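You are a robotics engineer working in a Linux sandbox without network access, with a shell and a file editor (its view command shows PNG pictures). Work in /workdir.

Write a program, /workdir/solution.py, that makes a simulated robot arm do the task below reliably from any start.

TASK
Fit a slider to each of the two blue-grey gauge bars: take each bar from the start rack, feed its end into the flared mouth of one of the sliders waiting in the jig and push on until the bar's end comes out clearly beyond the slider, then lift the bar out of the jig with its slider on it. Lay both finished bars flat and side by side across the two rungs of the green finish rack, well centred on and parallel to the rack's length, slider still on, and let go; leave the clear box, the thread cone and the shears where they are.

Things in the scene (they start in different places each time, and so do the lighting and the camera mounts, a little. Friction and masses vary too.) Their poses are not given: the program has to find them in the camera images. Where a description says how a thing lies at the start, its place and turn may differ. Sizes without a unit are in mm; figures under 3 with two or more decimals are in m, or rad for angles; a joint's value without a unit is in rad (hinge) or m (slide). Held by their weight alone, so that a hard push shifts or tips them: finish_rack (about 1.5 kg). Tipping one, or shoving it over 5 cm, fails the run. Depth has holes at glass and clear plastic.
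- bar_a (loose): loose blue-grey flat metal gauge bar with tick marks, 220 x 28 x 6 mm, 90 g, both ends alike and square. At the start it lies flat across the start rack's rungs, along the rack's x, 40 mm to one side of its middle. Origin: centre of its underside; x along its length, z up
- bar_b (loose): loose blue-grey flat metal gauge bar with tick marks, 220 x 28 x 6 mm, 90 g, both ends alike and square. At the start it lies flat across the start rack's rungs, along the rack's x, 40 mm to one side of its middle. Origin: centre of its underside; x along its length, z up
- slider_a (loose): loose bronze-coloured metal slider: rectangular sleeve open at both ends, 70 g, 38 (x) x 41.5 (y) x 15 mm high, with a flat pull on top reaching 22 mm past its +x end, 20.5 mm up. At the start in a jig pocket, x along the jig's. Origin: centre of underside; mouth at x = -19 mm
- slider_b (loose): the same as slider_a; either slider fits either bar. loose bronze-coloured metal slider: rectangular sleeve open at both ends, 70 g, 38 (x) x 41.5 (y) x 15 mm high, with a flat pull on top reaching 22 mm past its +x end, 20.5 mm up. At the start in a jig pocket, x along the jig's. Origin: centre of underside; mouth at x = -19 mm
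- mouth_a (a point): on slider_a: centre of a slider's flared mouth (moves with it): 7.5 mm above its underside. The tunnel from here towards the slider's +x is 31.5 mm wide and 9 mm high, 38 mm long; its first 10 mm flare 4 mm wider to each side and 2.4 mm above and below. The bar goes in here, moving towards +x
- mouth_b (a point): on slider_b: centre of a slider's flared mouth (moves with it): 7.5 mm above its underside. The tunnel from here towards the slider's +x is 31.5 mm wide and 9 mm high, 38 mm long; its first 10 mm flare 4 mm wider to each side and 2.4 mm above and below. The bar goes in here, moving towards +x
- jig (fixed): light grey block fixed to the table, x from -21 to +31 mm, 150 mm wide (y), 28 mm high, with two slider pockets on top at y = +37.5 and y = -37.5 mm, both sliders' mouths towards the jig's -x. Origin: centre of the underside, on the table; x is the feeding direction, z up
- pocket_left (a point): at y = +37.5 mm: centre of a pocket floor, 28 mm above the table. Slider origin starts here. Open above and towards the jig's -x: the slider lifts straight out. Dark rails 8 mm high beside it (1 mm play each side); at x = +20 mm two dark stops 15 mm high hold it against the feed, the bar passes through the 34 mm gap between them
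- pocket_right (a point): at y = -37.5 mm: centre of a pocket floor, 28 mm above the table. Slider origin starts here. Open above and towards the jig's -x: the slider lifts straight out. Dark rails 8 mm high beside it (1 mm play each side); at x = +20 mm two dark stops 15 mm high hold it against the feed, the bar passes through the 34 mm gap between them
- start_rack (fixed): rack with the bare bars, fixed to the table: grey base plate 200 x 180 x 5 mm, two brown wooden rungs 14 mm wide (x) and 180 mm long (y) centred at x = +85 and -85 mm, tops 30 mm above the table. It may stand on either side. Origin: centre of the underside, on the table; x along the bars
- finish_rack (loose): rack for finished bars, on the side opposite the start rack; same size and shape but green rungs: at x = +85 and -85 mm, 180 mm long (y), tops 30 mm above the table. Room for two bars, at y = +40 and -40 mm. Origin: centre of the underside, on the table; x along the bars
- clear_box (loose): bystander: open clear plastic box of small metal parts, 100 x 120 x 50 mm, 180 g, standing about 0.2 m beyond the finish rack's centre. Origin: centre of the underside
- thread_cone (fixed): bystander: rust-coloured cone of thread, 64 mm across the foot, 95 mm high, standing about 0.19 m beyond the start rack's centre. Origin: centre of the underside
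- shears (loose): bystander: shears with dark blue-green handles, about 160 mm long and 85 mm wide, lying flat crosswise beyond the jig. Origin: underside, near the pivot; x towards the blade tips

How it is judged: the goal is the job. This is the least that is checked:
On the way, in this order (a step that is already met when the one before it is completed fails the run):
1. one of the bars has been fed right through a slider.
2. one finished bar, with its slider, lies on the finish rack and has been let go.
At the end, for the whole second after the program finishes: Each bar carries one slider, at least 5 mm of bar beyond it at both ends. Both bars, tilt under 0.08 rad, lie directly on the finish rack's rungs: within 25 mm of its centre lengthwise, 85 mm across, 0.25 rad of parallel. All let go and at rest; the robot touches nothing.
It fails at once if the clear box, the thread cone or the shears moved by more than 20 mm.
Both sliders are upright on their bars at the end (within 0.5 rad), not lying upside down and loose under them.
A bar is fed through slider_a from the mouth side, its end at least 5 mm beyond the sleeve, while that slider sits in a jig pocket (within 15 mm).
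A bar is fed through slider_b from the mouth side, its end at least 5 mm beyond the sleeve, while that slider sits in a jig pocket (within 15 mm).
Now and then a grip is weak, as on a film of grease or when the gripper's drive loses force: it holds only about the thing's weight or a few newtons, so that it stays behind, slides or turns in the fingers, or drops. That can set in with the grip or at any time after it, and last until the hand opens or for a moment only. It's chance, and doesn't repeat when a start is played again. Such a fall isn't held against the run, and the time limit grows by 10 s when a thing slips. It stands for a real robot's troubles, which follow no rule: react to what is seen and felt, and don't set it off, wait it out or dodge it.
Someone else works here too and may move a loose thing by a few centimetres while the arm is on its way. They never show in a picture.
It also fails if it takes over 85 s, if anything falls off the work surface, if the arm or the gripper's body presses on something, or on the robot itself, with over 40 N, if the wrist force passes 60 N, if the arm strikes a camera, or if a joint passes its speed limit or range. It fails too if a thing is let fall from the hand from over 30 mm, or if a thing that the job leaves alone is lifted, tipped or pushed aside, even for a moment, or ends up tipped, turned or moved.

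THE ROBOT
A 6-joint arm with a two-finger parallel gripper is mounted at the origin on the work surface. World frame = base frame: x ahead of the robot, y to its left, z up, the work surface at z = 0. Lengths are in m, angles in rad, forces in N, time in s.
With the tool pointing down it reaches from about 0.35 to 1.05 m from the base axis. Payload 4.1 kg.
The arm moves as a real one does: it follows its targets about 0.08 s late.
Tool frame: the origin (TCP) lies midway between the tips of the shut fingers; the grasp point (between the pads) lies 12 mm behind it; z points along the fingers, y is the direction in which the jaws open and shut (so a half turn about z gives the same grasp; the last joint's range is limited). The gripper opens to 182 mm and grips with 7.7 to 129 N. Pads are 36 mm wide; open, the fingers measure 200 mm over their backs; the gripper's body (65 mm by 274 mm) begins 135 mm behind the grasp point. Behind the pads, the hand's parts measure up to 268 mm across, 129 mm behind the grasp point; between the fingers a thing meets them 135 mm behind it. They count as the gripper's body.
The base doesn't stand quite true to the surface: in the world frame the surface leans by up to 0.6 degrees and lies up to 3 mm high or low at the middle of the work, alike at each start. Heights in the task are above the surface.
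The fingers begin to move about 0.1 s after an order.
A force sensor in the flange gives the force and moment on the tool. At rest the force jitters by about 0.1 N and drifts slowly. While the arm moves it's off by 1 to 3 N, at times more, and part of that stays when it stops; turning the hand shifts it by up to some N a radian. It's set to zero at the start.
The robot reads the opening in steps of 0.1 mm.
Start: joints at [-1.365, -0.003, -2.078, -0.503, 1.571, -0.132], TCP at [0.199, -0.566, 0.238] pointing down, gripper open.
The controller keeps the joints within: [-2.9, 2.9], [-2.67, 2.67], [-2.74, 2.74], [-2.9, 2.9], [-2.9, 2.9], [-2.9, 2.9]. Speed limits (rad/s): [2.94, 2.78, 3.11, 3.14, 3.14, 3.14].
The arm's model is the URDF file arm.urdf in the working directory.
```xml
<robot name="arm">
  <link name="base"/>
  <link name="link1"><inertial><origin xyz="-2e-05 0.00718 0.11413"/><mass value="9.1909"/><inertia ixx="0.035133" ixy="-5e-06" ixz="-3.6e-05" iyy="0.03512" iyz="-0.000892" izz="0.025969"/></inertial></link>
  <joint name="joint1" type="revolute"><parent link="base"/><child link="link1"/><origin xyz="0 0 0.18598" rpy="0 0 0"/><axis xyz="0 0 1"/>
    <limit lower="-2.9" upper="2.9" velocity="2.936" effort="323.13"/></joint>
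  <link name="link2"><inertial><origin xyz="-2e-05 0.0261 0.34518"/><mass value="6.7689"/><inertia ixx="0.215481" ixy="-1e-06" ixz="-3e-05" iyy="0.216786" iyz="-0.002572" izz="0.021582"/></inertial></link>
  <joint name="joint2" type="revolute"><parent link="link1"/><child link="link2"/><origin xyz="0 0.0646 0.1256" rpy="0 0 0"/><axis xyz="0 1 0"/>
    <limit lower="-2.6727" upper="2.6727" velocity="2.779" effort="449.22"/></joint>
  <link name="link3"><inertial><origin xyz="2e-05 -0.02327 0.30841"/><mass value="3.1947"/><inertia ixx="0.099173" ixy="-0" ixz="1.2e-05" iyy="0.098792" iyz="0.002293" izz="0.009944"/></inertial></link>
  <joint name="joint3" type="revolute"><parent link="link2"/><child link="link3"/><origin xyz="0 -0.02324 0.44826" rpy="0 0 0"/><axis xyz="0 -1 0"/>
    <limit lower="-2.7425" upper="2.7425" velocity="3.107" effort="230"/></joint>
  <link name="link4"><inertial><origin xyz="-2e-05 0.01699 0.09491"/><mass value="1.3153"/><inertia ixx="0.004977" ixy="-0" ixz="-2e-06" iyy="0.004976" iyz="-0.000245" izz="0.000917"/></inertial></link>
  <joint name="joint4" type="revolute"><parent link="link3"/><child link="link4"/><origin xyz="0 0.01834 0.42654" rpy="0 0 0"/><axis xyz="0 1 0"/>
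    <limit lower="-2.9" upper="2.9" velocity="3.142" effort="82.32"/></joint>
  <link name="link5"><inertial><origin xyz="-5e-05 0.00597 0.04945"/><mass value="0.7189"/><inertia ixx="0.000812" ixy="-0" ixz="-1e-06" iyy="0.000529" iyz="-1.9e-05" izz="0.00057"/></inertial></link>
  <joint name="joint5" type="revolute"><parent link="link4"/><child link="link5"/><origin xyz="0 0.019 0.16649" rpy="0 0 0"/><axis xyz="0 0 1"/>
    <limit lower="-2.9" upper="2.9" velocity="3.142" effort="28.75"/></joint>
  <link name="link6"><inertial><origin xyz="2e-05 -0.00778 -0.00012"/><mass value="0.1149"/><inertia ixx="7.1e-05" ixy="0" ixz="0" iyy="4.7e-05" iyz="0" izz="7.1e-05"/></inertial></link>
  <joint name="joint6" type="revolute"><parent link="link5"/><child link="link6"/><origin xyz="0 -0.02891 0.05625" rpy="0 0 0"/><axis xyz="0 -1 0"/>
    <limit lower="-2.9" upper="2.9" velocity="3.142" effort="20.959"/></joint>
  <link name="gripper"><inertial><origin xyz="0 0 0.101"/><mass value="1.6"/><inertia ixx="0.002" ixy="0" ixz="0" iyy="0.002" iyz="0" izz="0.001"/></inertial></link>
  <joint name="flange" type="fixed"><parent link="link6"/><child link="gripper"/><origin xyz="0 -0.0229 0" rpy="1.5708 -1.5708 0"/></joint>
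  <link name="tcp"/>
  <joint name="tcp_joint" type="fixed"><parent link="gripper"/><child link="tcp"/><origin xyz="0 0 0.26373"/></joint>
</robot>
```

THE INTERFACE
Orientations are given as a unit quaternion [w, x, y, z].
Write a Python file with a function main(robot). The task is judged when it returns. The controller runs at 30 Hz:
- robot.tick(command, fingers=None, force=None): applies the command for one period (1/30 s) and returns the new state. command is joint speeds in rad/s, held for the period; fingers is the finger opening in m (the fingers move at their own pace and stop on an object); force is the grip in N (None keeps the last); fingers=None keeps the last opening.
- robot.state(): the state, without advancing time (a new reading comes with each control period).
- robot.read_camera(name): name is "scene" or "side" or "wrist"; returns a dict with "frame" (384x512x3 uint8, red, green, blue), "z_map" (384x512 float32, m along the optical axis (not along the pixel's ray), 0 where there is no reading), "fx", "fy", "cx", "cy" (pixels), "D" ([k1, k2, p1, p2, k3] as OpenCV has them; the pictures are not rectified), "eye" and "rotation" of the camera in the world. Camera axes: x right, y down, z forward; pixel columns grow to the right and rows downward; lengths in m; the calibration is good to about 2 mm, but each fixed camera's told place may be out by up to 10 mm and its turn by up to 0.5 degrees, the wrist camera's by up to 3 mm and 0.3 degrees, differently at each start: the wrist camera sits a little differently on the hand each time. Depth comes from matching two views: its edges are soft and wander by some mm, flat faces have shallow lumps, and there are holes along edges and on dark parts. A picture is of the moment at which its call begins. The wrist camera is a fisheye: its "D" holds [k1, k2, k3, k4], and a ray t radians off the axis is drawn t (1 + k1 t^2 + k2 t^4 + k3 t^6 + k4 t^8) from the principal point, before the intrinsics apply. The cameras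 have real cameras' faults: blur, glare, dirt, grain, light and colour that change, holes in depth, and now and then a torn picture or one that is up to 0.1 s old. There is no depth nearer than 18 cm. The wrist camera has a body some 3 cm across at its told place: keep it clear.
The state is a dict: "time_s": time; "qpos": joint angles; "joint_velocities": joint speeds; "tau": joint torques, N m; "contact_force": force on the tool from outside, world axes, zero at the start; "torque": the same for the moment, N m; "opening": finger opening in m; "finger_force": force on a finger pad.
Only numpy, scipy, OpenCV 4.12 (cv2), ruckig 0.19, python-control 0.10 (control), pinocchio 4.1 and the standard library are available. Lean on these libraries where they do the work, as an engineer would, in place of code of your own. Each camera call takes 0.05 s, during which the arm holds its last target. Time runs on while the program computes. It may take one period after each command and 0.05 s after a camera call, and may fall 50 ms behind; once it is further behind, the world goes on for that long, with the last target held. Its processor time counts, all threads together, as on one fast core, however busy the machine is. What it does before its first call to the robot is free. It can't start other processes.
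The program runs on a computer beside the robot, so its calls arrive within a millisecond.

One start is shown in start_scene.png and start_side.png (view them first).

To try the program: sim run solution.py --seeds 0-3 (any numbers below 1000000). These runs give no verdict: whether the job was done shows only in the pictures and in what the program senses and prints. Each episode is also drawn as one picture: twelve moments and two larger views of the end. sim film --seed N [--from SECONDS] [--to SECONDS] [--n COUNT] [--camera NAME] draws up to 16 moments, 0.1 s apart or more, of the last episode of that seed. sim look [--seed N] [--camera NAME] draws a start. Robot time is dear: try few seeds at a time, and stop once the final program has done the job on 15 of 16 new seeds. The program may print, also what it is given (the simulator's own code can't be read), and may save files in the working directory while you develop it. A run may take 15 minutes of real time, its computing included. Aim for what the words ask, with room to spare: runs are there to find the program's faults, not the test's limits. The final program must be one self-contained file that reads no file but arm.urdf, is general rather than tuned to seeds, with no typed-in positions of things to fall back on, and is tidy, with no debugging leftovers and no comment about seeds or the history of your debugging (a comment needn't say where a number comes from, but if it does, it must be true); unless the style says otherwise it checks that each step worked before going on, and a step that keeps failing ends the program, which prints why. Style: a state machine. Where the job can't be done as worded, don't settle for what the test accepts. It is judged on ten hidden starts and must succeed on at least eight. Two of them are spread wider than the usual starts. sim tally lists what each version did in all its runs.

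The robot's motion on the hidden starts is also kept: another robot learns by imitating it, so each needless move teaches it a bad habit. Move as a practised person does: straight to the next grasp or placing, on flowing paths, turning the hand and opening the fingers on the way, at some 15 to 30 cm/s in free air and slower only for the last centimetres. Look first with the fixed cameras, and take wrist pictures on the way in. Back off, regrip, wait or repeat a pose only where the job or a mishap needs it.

View /workdir/start_scene.png

View /workdir/start_side.png

```bash
cd /workdir; ls -la; sim --help; cat arm.urdf | head -50; nproc; python3 --version
```

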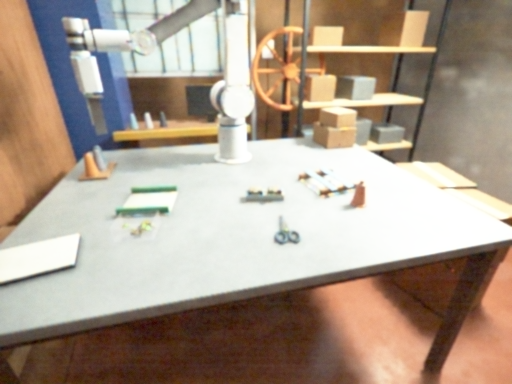

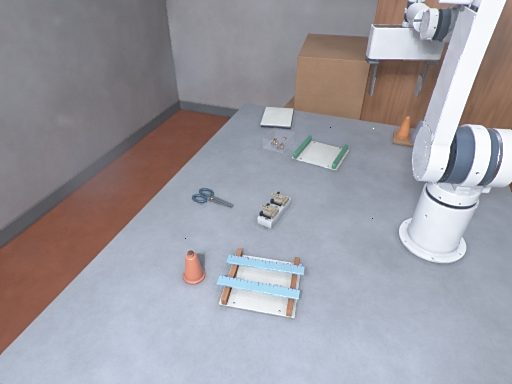

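```text
total 484
drwxr-xr-x  3 agent agent   4096 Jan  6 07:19 .
drwxr-xr-x 23 root  root    4096 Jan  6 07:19 ..
-rw-r--r--  1 agent agent   3058 Jan  1  1970 arm.urdf
drwxr-xr-x  2 agent agent   4096 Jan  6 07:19 pics
-rw-r--r--  1 agent agent 250624 Jan  1  1970 start_scene.png
-rw-r--r--  1 agent agent 225234 Jan  1  1970 start_side.png
usage: sim [-h] {run,look,film,tally} ...

positional arguments:
  {run,look,film,tally}

options:
  -h, --help            show this help message and exit
<robot name="arm">
  <link name="base"/>
  <link name="link1"><inertial><origin xyz="-2e-05 0.00718 0.11413"/><mass value="9.1909"/><inertia ixx="0.035133" ixy="-5e-06" ixz="-3.6e-05" iyy="0.03512" iyz="-0.000892" izz="0.025969"/></inertial></link>
  <joint name="joint1" type="revolute"><parent link="base"/><child link="link1"/><origin xyz="0 0 0.18598" rpy="0 0 0"/><axis xyz="0 0 1"/>
    <limit lower="-2.9" upper="2.9" velocity="2.936" effort="323.13"/></joint>
  <link name="link2"><inertial><origin xyz="-2e-05 0.0261 0.34518"/><mass value="6.7689"/><inertia ixx="0.215481" ixy="-1e-06" ixz="-3e-05" iyy="0.216786" iyz="-0.002572" izz="0.021582"/></inertial></link>
  <joint name="joint2" type="revolute"><parent link="link1"/><child link="link2"/><origin xyz="0 0.0646 0.1256" rpy="0 0 0"/><axis xyz="0 1 0"/>
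    <limit lower="-2.6727" upper="2.6727" velocity="2.779" effort="449.22"/></joint>
  <link name="link3"><inertial><origin xyz="2e-05 -0.02327 0.30841"/><mass value="3.1947"/><inertia ixx="0.099173" ixy="-0" ixz="1.2e-05" iyy="0.098792" iyz="0.002293" izz="0.009944"/></inertial></link>
  <joint name="joint3" type="revolute"><parent link="link2"/><child link="link3"/><origin xyz="0 -0.02324 0.44826" rpy="0 0 0"/><axis xyz="0 -1 0"/>
    <limit lower="-2.7425" upper="2.7425" velocity="3.107" effort="230"/></joint>
  <link name="link4"><inertial><origin xyz="-2e-05 0.01699 0.09491"/><mass value="1.3153"/><inertia ixx="0.004977" ixy="-0" ixz="-2e-06" iyy="0.004976" iyz="-0.000245" izz="0.000917"/></inertial></link>
  <joint name="joint4" type="revolute"><parent link="link3"/><child link="link4"/><origin xyz="0 0.01834 0.42654" rpy="0 0 0"/><axis xyz="0 1 0"/>
    <limit lower="-2.9" upper="2.9" velocity="3.142" effort="82.32"/></joint>
  <link name="link5"><inertial><origin xyz="-5e-05 0.00597 0.04945"/><mass value="0.7189"/><inertia ixx="0.000812" ixy="-0" ixz="-1e-06" iyy="0.000529" iyz="-1.9e-05" izz="0.00057"/></inertial></link>
  <joint name="joint5" type="revolute"><parent link="link4"/><child link="link5"/><origin xyz="0 0.019 0.16649" rpy="0 0 0"/><axis xyz="0 0 1"/>
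    <limit lower="-2.9" upper="2.9" velocity="3.142" effort="28.75"/></joint>
  <link name="link6"><inertial><origin xyz="2e-05 -0.00778 -0.00012"/><mass value="0.1149"/><inertia ixx="7.1e-05" ixy="0" ixz="0" iyy="4.7e-05" iyz="0" izz="7.1e-05"/></inertial></link>
  <joint name="joint6" type="revolute"><parent link="link5"/><child link="link6"/><origin xyz="0 -0.02891 0.05625" rpy="0 0 0"/><axis xyz="0 -1 0"/>
    <limit lower="-2.9" upper="2.9" velocity="3.142" effort="20.959"/></joint>
  <link name="gripper"><inertial><origin xyz="0 0 0.101"/><mass value="1.6"/><inertia ixx="0.002" ixy="0" ixz="0" iyy="0.002" iyz="0" izz="0.001"/></inertial></link>
  <joint name="flange" type="fixed"><parent link="link6"/><child link="gripper"/><origin xyz="0 -0.0229 0" rpy="1.5708 -1.5708 0"/></joint>
  <link name="tcp"/>
  <joint name="tcp_joint" type="fixed"><parent link="gripper"/><child link="tcp"/><origin xyz="0 0 0.26373"/></joint>
</robot>4
Python 3.13.15
```

```bash
cd /workdir; for c in run look film tally; do sim $c --help; done; ls pics; sim tally
```

```text
usage: sim run [-h] [--seeds SEEDS] [--film] program

positional arguments:
  program

options:
  -h, --help     show this help message and exit
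  --seeds SEEDS
  --film
usage: sim look [-h] [--seed SEED] [--camera CAMERA]

options:
  -h, --help       show this help message and exit
  --seed SEED
  --camera CAMERA
usage: sim film [-h] [--seed SEED] [--from START] [--to STOP] [--n N]
                [--camera CAMERA]

options:
  -h, --help       show this help message and exit
  --seed SEED
  --from START
  --to STOP
  --n N
  --camera CAMERA
usage: sim tally [-h] [program]

positional arguments:
  program

options:
  -h, --help  show this help message and exit
no runs yet
```

```bash
cd /workdir; mkdir -p dev data; cat > dev/cap0.py <<'E'
import pickle, time, numpy as np, os, glob
def main(robot):
    n=len(glob.glob('/workdir/data/c0_*.pkl'))
    out={'state':robot.state()}
    for c in ('scene','side','wrist'):
        out[c]=[robot.read_camera(c) for _ in range(2)]
        d=out[c][0]
        print(c,{k:(np.round(v,4).tolist()) for k,v in d.items() if k not in('frame','z_map')})
    print(robot.state())
    pickle.dump(out,open(f'/workdir/data/c0_{n}.pkl','wb'))
E
time sim run dev/cap0.py --seeds 0-3; ls data pics
```

```text
seed 0: ran (1.6 s)
  peaks (forces smoothed over 0.04 s; joint_speed as a share of its limit): {'wrist_N': 0.03, 'joint_speed': 0.0}
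  printed:
    scene {'fx': 278.6347, 'fy': 278.6347, 'cx': 263.2227, 'cy': 191.116, 'D': [0.0, 0.0, 0.0, 0.0, 0.0], 'eye': [1.4434, -0.2127, 0.5511], 'rotation': [-0.4113, 0.6869, 0.5176, -0.3017]}
    side {'fx': 347.368, 'fy': 346.912, 'cx': 255.436, 'cy': 190.284, 'D': [-0.0513, 0.063, -0.0003, 0.0013, -0.0217], 'eye': [0.2407, 0.9023, 0.7794], 'rotation': [0.0779, -0.1771, 0.8822, -0.4294]}
    wrist {'fx': 173.6747, 'fy': 154.5707, 'cx': 255.3827, 'cy': 196.6733, 'D': [-0.0148, -0.0311, 0.0098, -0.001], 'eye': [0.2102, -0.6333, 0.481], 'rotation': [-0.0156, -0.1673, 0.9814, 0.0933]}
    {'time_s': 0.3, 'qpos': array([-1.3644982 , -0.00294442, -2.07837196, -0.50317175,  1.57080896,
           -0.13154123]), 'joint_velocities': array([-0.00092184, -0.00020902, -0.00041453,  0.00282122, -0.00132158,
           -0.00048479]), 'tau': array([-8.76558760e-02, -4.32303359e+01,  2.86658619e+01, -6.46529243e+00,
            8.38208980e-03, -4.54269220e-03]), 'contact_force': array([-0.15982979, -0.01242468, -0.09844401]), 'torque': array([ 0.00223829,  0.0025187 , -0.00069099]), 'finger_force': 0.0, 'opening': 0.182192}
seed 1: ran (1.6 s)
  peaks (forces smoothed over 0.04 s; joint_speed as a share of its limit): {'wrist_N': 0.03, 'joint_speed': 0.0}
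  printed:
    scene {'fx': 278.6347, 'fy': 278.6347, 'cx': 263.2227, 'cy': 191.116, 'D': [0.0, 0.0, 0.0, 0.0, 0.0], 'eye': [1.4484, -0.2351, 0.5104], 'rotation': [-0.4258, 0.6872, 0.5045, -0.3032]}
    side {'fx': 347.368, 'fy': 346.912, 'cx': 255.436, 'cy': 190.284, 'D': [-0.0513, 0.063, -0.0003, 0.0013, -0.0217], 'eye': [0.24, 0.9165, 0.7954], 'rotation': [0.0854, -0.1565, 0.887, -0.426]}
    wrist {'fx': 173.6747, 'fy': 154.5707, 'cx': 255.3827, 'cy': 196.6733, 'D': [-0.0148, -0.0311, 0.0098, -0.001], 'eye': [0.2103, -0.6333, 0.481], 'rotation': [-0.0156, -0.1673, 0.9814, 0.0933]}
    {'time_s': 0.3, 'qpos': array([-1.36449855, -0.00294159, -2.07837405, -0.50317012,  1.57081453,
           -0.13150368]), 'joint_velocities': array([-0.00036718,  0.00073958, -0.00123773, -0.00024116,  0.00044483,
           -0.00032192]), 'tau': array([-9.57229434e-02, -4.32367336e+01,  2.86665264e+01, -6.45915156e+00,
            2.54318033e-03,  3.83025998e-03]), 'contact_force': array([-0.20916928, -0.20486002,  0.00987696]), 'torque': array([-0.00310569,  0.0020354 , -0.00644807]), 'finger_force': 0.0, 'opening': 0.182192}
seed 2: ran (1.6 s)
  peaks (forces smoothed over 0.04 s; joint_speed as a share of its limit): {'wrist_N': 0.03, 'joint_speed': 0.0}
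  printed:
    scene {'fx': 278.6347, 'fy': 278.6347, 'cx': 263.2227, 'cy': 191.116, 'D': [0.0, 0.0, 0.0, 0.0, 0.0], 'eye': [1.4609, -0.2019, 0.5321], 'rotation': [-0.4046, 0.6868, 0.5153, -0.3146]}
    side {'fx': 347.368, 'fy': 346.912, 'cx': 255.436, 'cy': 190.284, 'D': [-0.0513, 0.063, -0.0003, 0.0013, -0.0217], 'eye': [0.2381, 0.9219, 0.8183], 'rotation': [0.084, -0.1724, 0.8845, -0.4252]}
    wrist {'fx': 173.6747, 'fy': 154.5707, 'cx': 255.3827, 'cy': 196.6733, 'D': [-0.0148, -0.0311, 0.0098, -0.001], 'eye': [0.2103, -0.6333, 0.481], 'rotation': [-0.0156, -0.1673, 0.9814, 0.0933]}
    {'time_s': 0.3, 'qpos': array([-1.36450529, -0.00294594, -2.07833301, -0.50316454,  1.57080904,
           -0.13149732]), 'joint_velocities': array([ 0.00015932,  0.00081375,  0.00034969, -0.00028212,  0.0002022 ,
           -0.00080655]), 'tau': array([-1.05849961e-01, -4.32346627e+01,  2.86679342e+01, -6.46758623e+00,
            4.25199365e-03, -5.70843218e-03]), 'contact_force': array([ 0.16313738, -0.23138169,  0.02205123]), 'torque': array([ 0.00693547,  0.00261436, -0.00049162]), 'finger_force': 0.0, 'opening': 0.182192}
seed 3: ran (1.6 s)
  peaks (forces smoothed over 0.04 s; joint_speed as a share of its limit): {'wrist_N': 0.03, 'joint_speed': 0.0}
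  printed:
    scene {'fx': 278.6347, 'fy': 278.6347, 'cx': 263.2227, 'cy': 191.116, 'D': [0.0, 0.0, 0.0, 0.0, 0.0], 'eye': [1.462, -0.2178, 0.5345], 'rotation': [-0.4074, 0.6882, 0.5156, -0.3075]}
    side {'fx': 347.368, 'fy': 346.912, 'cx': 255.436, 'cy': 190.284, 'D': [-0.0513, 0.063, -0.0003, 0.0013, -0.0217], 'eye': [0.2201, 0.9299, 0.782], 'rotation': [0.0817, -0.1683, 0.8761, -0.4443]}
    wrist {'fx': 173.6747, 'fy': 154.5707, 'cx': 255.3827, 'cy': 196.6733, 'D': [-0.0148, -0.0311, 0.0098, -0.001], 'eye': [0.2103, -0.6333, 0.481], 'rotation': [-0.0156, -0.1673, 0.9814, 0.0933]}
    {'time_s': 0.3, 'qpos': array([-1.36446617, -0.00294875, -2.07835732, -0.50317029,  1.57080426,
           -0.13148687]), 'joint_velocities': array([ 0.00049852, -0.00076128,  0.00155113,  0.00049214, -0.00092337,
            0.00125793]), 'tau': array([-1.01593774e-01, -4.32311864e+01,  2.86497474e+01, -6.46508051e+00,
            2.52661167e-02,  9.51333237e-03]), 'contact_force': array([-0.04110814,  0.04943965, -0.07239067]), 'torque': array([-0.0034373 ,  0.01186696, -0.00573442]), 'finger_force': 0.0, 'opening': 0.182192}
4 run
data:
c0_0.pkl

pics:

real	0m6.157s
user	0m0.028s
sys	0m0.004s
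```

```bash
cd /workdir; rm data/*; sed -i "s|    pickle.dump.*|    pickle.dump(out,open('/workdir/data/c0_%d.pkl'%(out['side'][0]['eye'][2]*1e5),'wb'))|; /print(/d" dev/cap0.py; sim run dev/cap0.py --seeds 0-11 | grep -c ran; ls data . pics
cat > dev/v0.py <<'E'
import pickle,glob,cv2,numpy as np
fs=sorted(glob.glob('data/c0_*.pkl'))
for c in('scene','side','wrist'):
    ims=[pickle.load(open(f,'rb'))[c][0]['frame'][:,:,::-1] for f in fs]
    cv2.imwrite(f'pics/all_{c}.png',np.vstack([np.hstack(ims[i:i+4]) for i in range(0,12,4)]))
E
python3 dev/v0.py
```

```text
12
.:
arm.urdf
data
dev
pics
start_scene.png
start_side.png

data:
c0_77935.pkl
c0_78201.pkl
c0_79538.pkl
c0_79603.pkl
c0_80077.pkl
c0_80148.pkl
c0_80154.pkl
c0_80972.pkl
c0_81830.pkl
c0_81970.pkl
c0_82163.pkl
c0_82626.pkl

pics:
```

View /workdir/pics/all_side.png

View /workdir/pics/all_scene.png

View /workdir/pics/all_wrist.png

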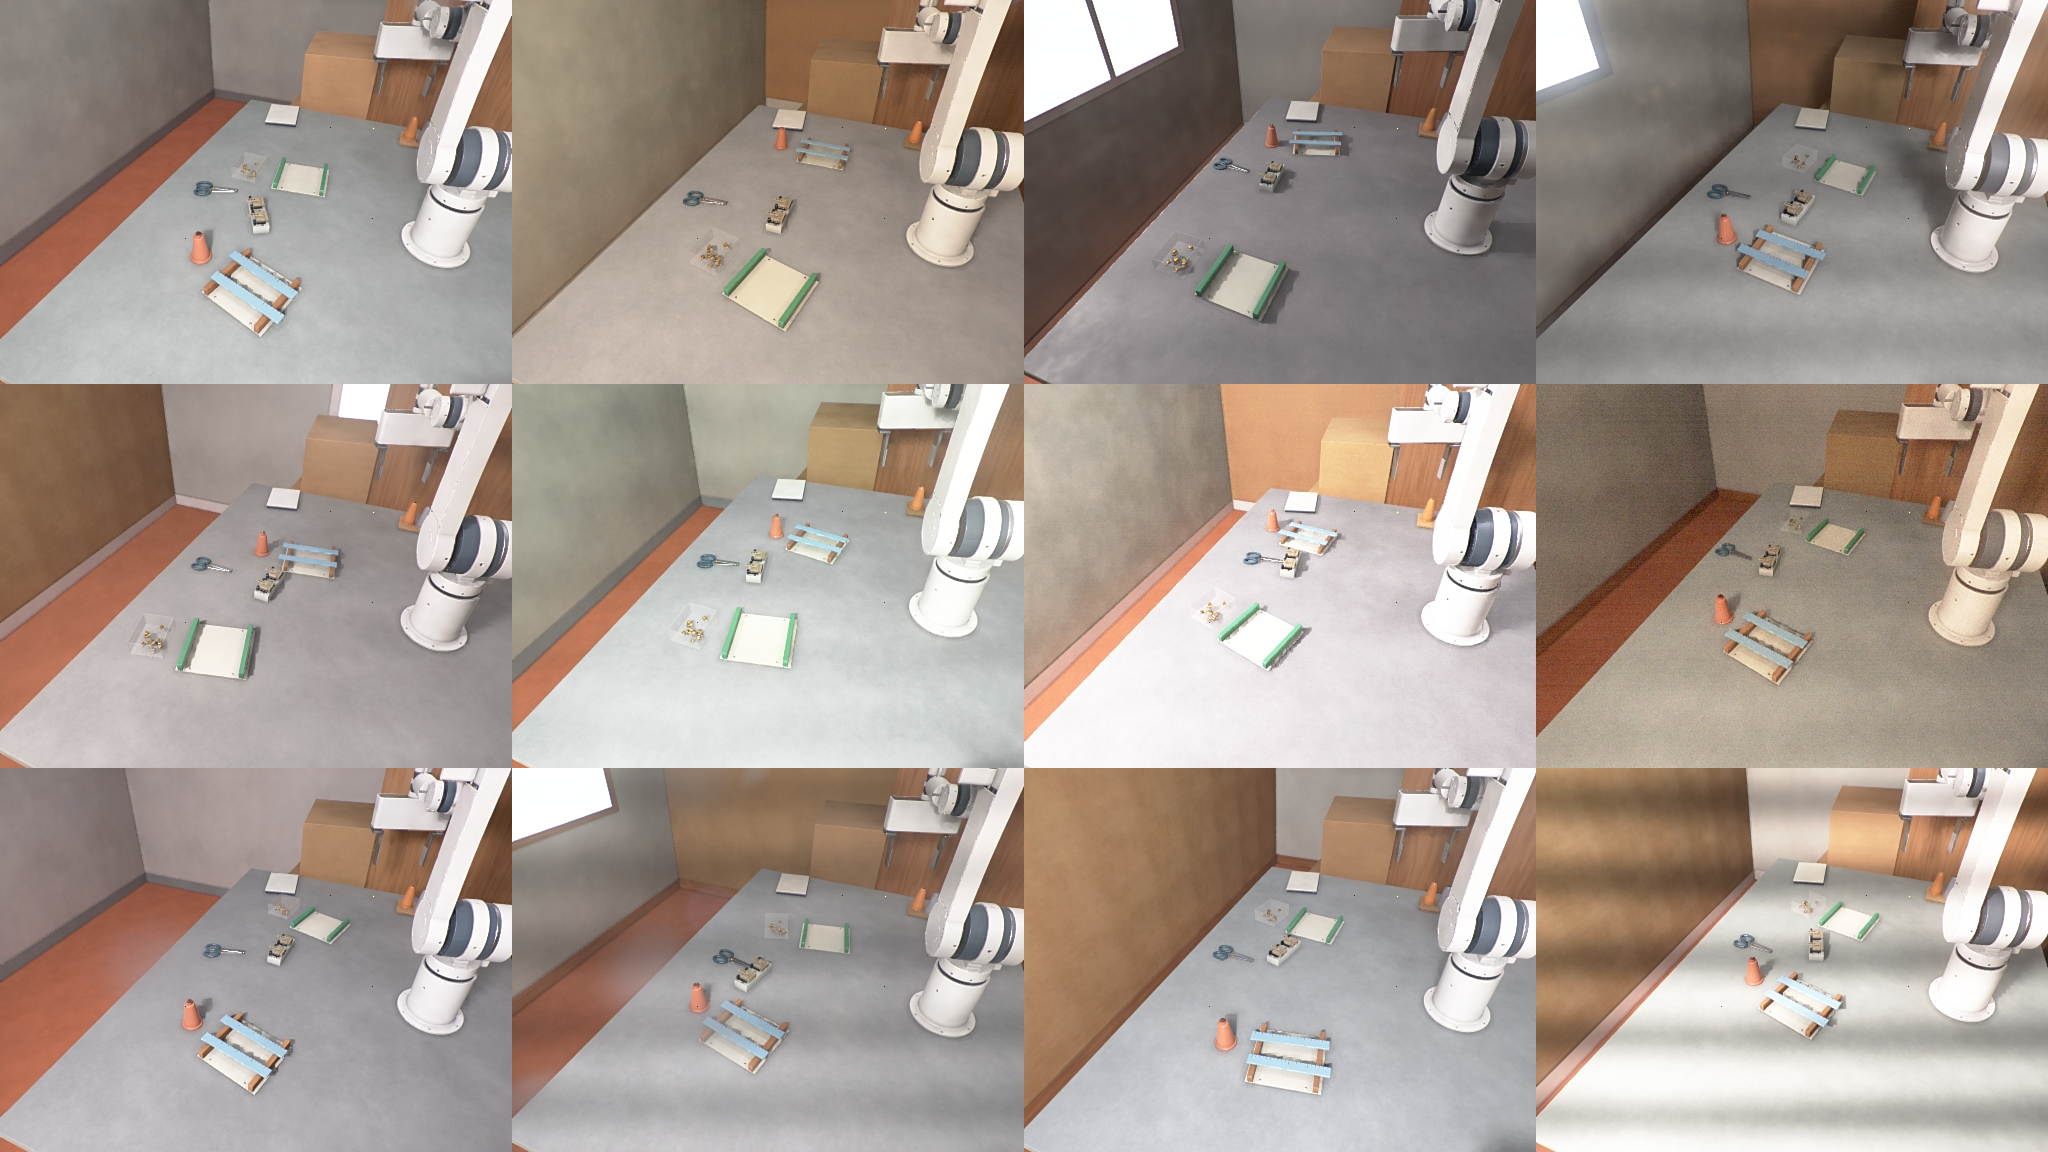

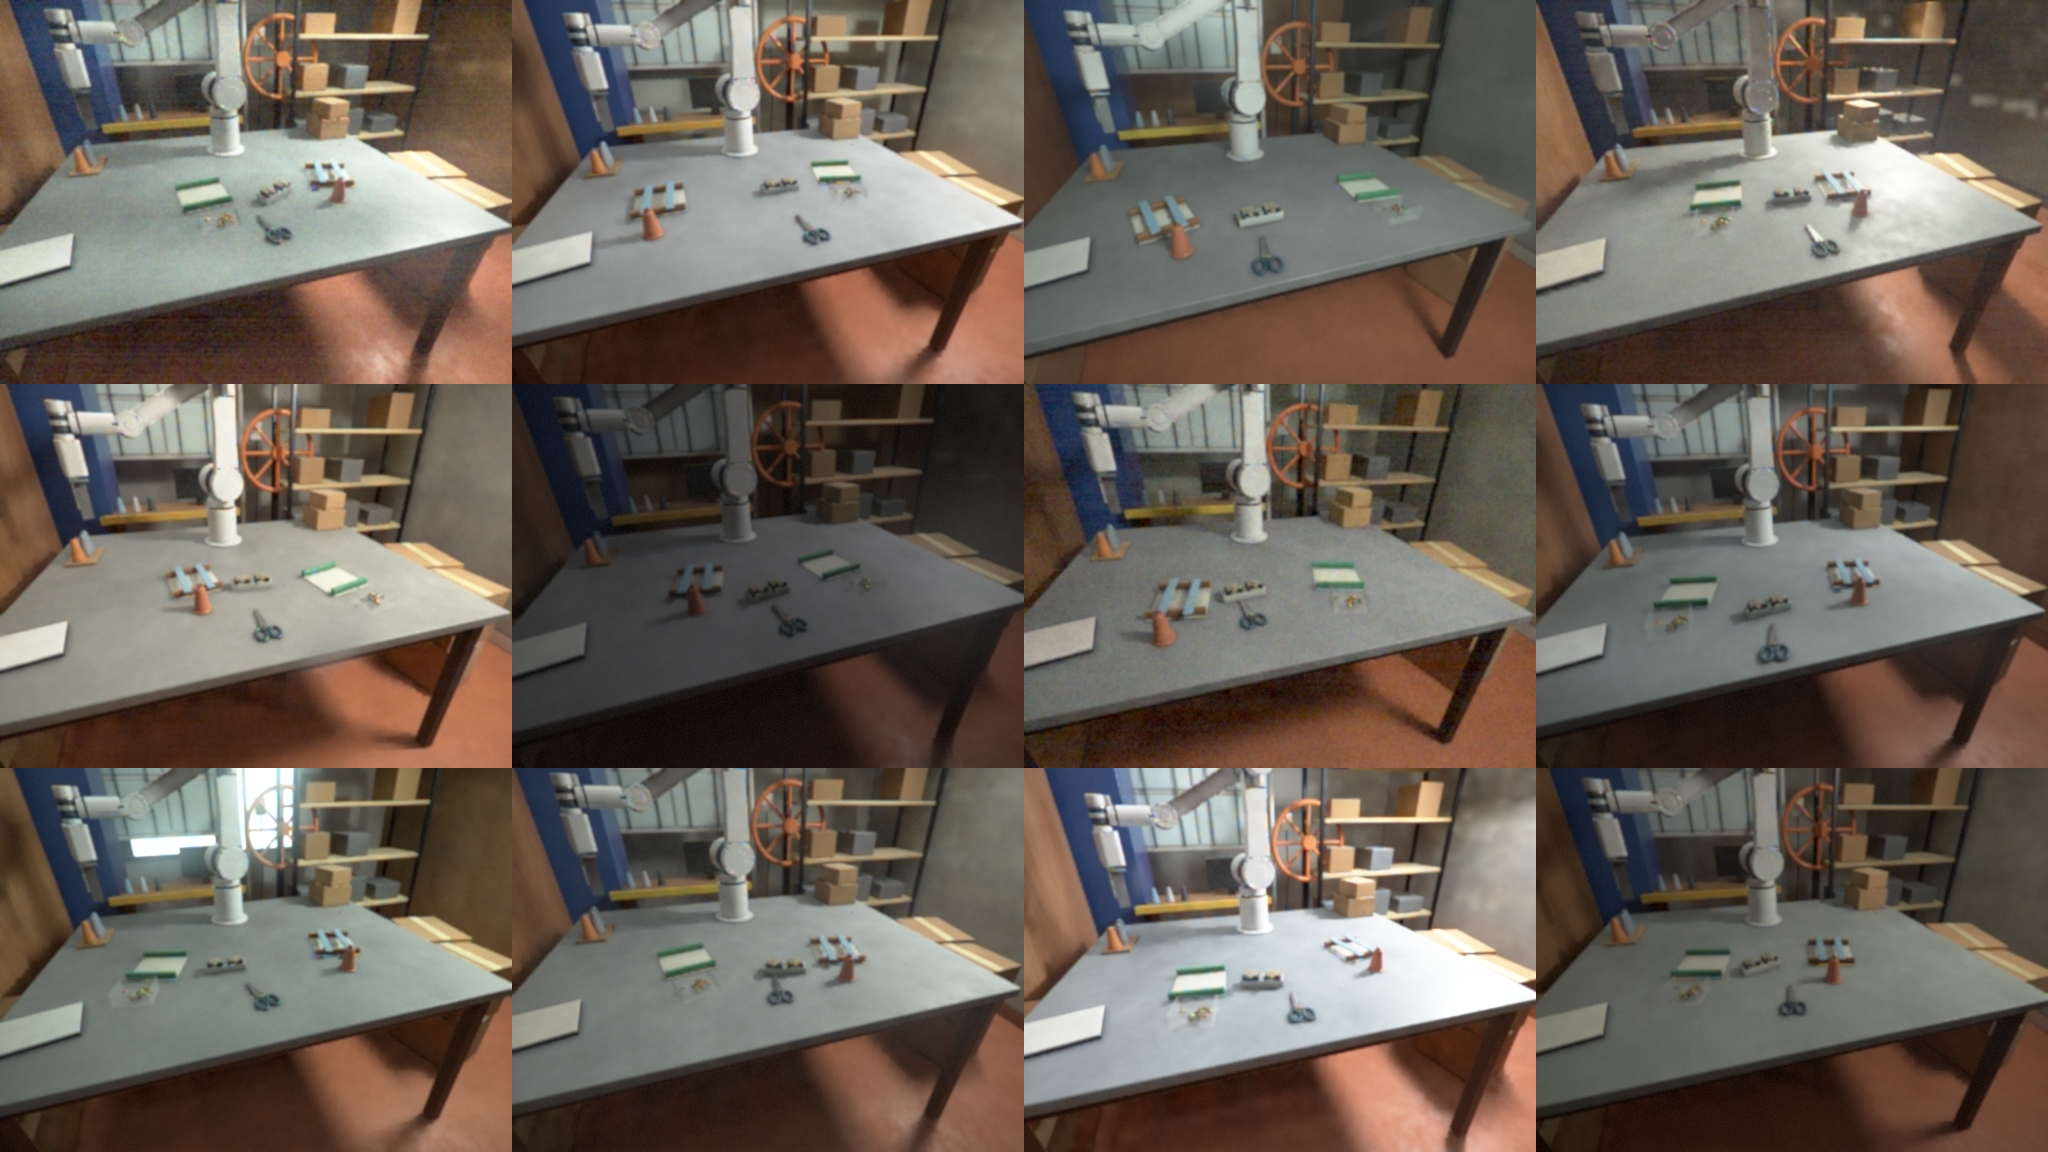

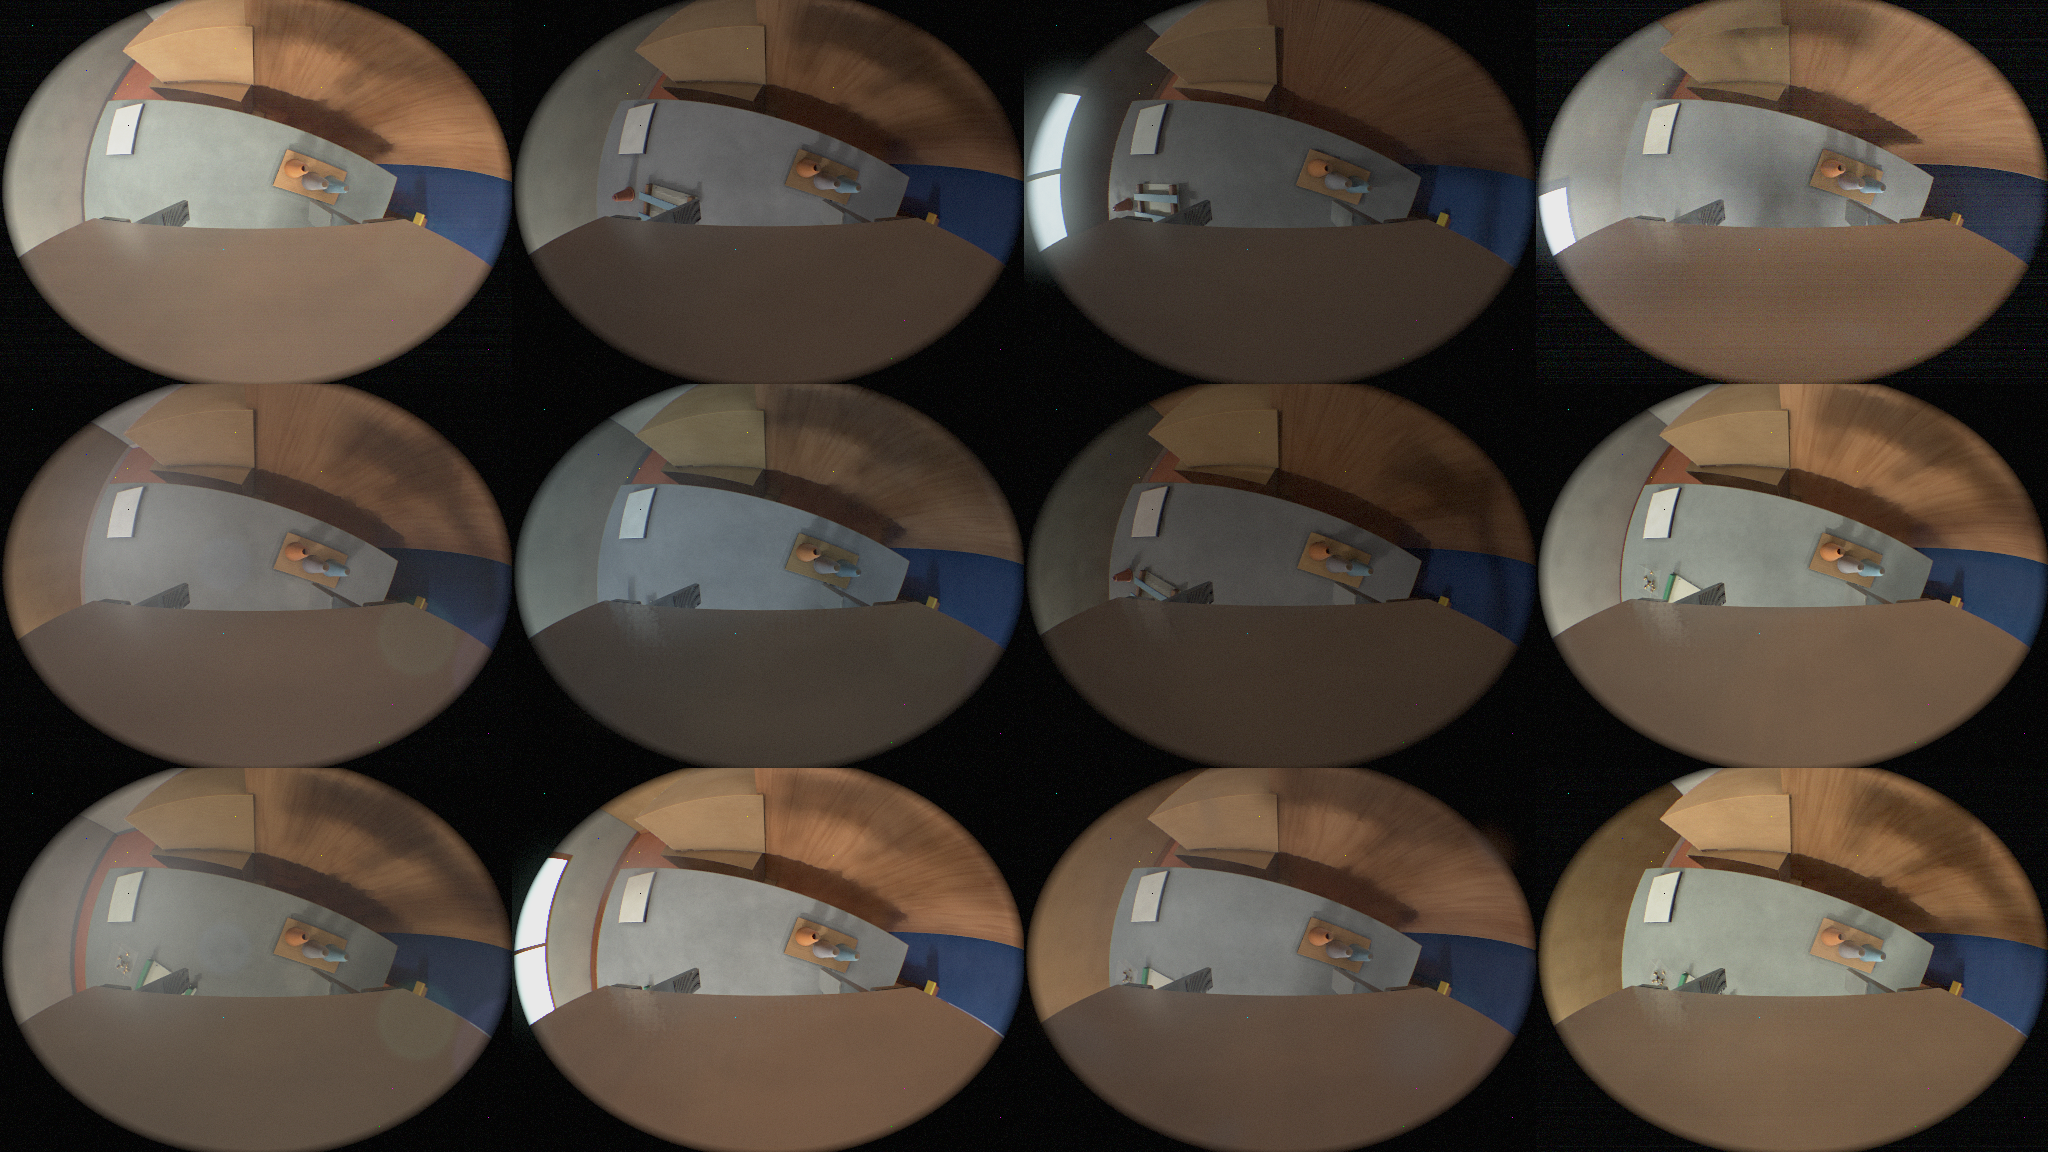

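```bash
cd /workdir; cat > dev/common.py <<'E'
import pickle,glob,cv2,numpy as np, pinocchio as pin
from scipy.spatial.transform import Rotation as Rot
np.set_printoptions(precision=4,suppress=True,linewidth=160)
M=pin.buildModelFromUrdf('/workdir/arm.urdf');Dd=M.createData();TCP=M.getFrameId('tcp')
def fk(q):
    pin.framesForwardKinematics(M,Dd,np.array(q));T=Dd.oMf[TCP];return T.translation.copy(),T.rotation.copy()
def camR(d):
    w,x,y,z=d['rotation'];return Rot.from_quat([x,y,z,w]).as_matrix()
def K(d): return np.array([[d['fx'],0,d['cx']],[0,d['fy'],d['cy']],[0,0,1.]])
def rays(d):
    u,v=np.meshgrid(np.arange(512.),np.arange(384.));p=np.stack([u,v],-1).reshape(-1,1,2)
    D=np.array(d['D'],float)
    n=cv2.fisheye.undistortPoints(p,K(d),D) if len(D)==4 else cv2.undistortPoints(p,K(d),D)
    return np.concatenate([n.reshape(384,512,2),np.ones((384,512,1))],-1)
def cloud(d): return (rays(d)*d['z_map'][...,None])@camR(d).T+np.array(d['eye'])
def proj(d,P):
    c=(np.asarray(P,float).reshape(-1,3)-d['eye'])@camR(d);D=np.array(d['D'],float);z=np.zeros(3)
    if len(D)==4: return cv2.fisheye.projectPoints(c[None],z,z,K(d),D)[0].reshape(-1,2)
    return cv2.projectPoints(c,z,z,K(d),D)[0].reshape(-1,2)
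def hmap(d,lo=-.01,hi=.06):
    z=cloud(d)[...,2];im=cv2.applyColorMap(np.uint8(np.clip((z-lo)/(hi-lo),0,1)*255),cv2.COLORMAP_TURBO);im[d['z_map']==0]=0;return im
E
cat > dev/v1.py <<'E'
from common import *
fs=sorted(glob.glob('data/c0_*.pkl'))
o=pickle.load(open(fs[0],'rb'));p,R=fk(o['state']['qpos']);d=o['wrist'][0]
print(p,R);print('cam in tool',R.T@(d['eye']-p));print(R.T@camR(d))
rows=[]
for f in fs[:3]:
    o=pickle.load(open(f,'rb'));rows.append(np.hstack([hmap(o[c][0]) for c in('scene','side','wrist')]))
cv2.imwrite('pics/h.png',np.vstack(rows))
for f in fs:
  o=pickle.load(open(f,'rb'))
  for c in('scene','side','wrist'):
    d=o[c][0];P=cloud(d)[d['z_map']>0];P=P[(abs(P[:,2])<.025)&(P[:,0]>.2)&(P[:,0]<.9)&(abs(P[:,1])<.7)]
    for t in(.02,.008,.005,.004):
        co=np.linalg.lstsq(np.c_[P[:,0]-.6,P[:,1],np.ones(len(P))],P[:,2],rcond=None)[0];r=P[:,2]-np.c_[P[:,0]-.6,P[:,1],np.ones(len(P))]@co;P=P[abs(r)<t]
    print(c,co,round(r.std(),4),end=' | ')
  print()
E
python3 dev/v1.py
```

View /workdir/pics/h.png

```text
[ 0.1988 -0.5656  0.2378] [[ 0.3314 -0.9435 -0.0003]
 [-0.9435 -0.3314  0.0014]
 [-0.0014 -0.0002 -1.    ]]
cam in tool [ 0.0673  0.0116 -0.2434]
[[-0.0001 -0.9824 -0.1869]
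 [ 1.     -0.0001 -0.0005]
 [ 0.0005 -0.1869  0.9824]]
scene [-0.0049  0.0097  0.0133] 0.0021 | side [-0.0056  0.0076 -0.0053] 0.0022 | wrist [0.0006 0.0062 0.0021] 0.0013 | 
scene [ 0.0026  0.001  -0.0055] 0.0021 | side [ 0.0028 -0.0045  0.0082] 0.0022 | wrist [-0.0011  0.0078  0.0004] 0.0014 | 
scene [0.0018 0.0068 0.    ] 0.0022 | side [-0.0017  0.001  -0.0016] 0.0023 | wrist [-0.0015  0.0077 -0.0007] 0.0015 | 
scene [ 0.0033  0.0066 -0.0035] 0.0022 | side [0.0083 0.0026 0.0102] 0.0022 | wrist [-0.0017  0.0051  0.0025] 0.0013 | 
scene [0.0044 0.0107 0.0008] 0.0021 | side [-0.0018  0.0097 -0.0173] 0.0023 | wrist [-0.0026  0.0003 -0.0011] 0.0013 | 
scene [-0.0031  0.0058  0.0044] 0.0021 | side [0.0005 0.0036 0.0011] 0.0023 | wrist [-0.0047  0.0062  0.0011] 0.0013 | 
scene [-0.0023 -0.001   0.0048] 0.0022 | side [0.0034 0.0079 0.0004] 0.0022 | wrist [-0.0022  0.004  -0.0008] 0.0014 | 
scene [-0.0054  0.0026  0.0063] 0.0022 | side [-0.0037  0.0071 -0.0065] 0.0022 | wrist [-0.0025  0.006  -0.0026] 0.0014 | 
scene [ 0.0002  0.0117 -0.0034] 0.0021 | side [ 0.0067  0.0071 -0.0092] 0.0023 | wrist [-0.0045  0.0035 -0.0003] 0.0013 | 
scene [0.0056 0.0088 0.0024] 0.0021 | side [-0.0019  0.0093 -0.0057] 0.0023 | wrist [-0.0001  0.0041 -0.0033] 0.0013 | 
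scene [ 0.0056 -0.0019 -0.0069] 0.0022 | side [-0.002  -0.0012  0.002 ] 0.0023 | wrist [-0.0049  0.0035 -0.0024] 0.0013 | 
scene [-0.0024  0.0019  0.0021] 0.0021 | side [0.0017 0.0052 0.0048] 0.0023 | wrist [-0.0067  0.0031 -0.0061] 0.0013 |
```

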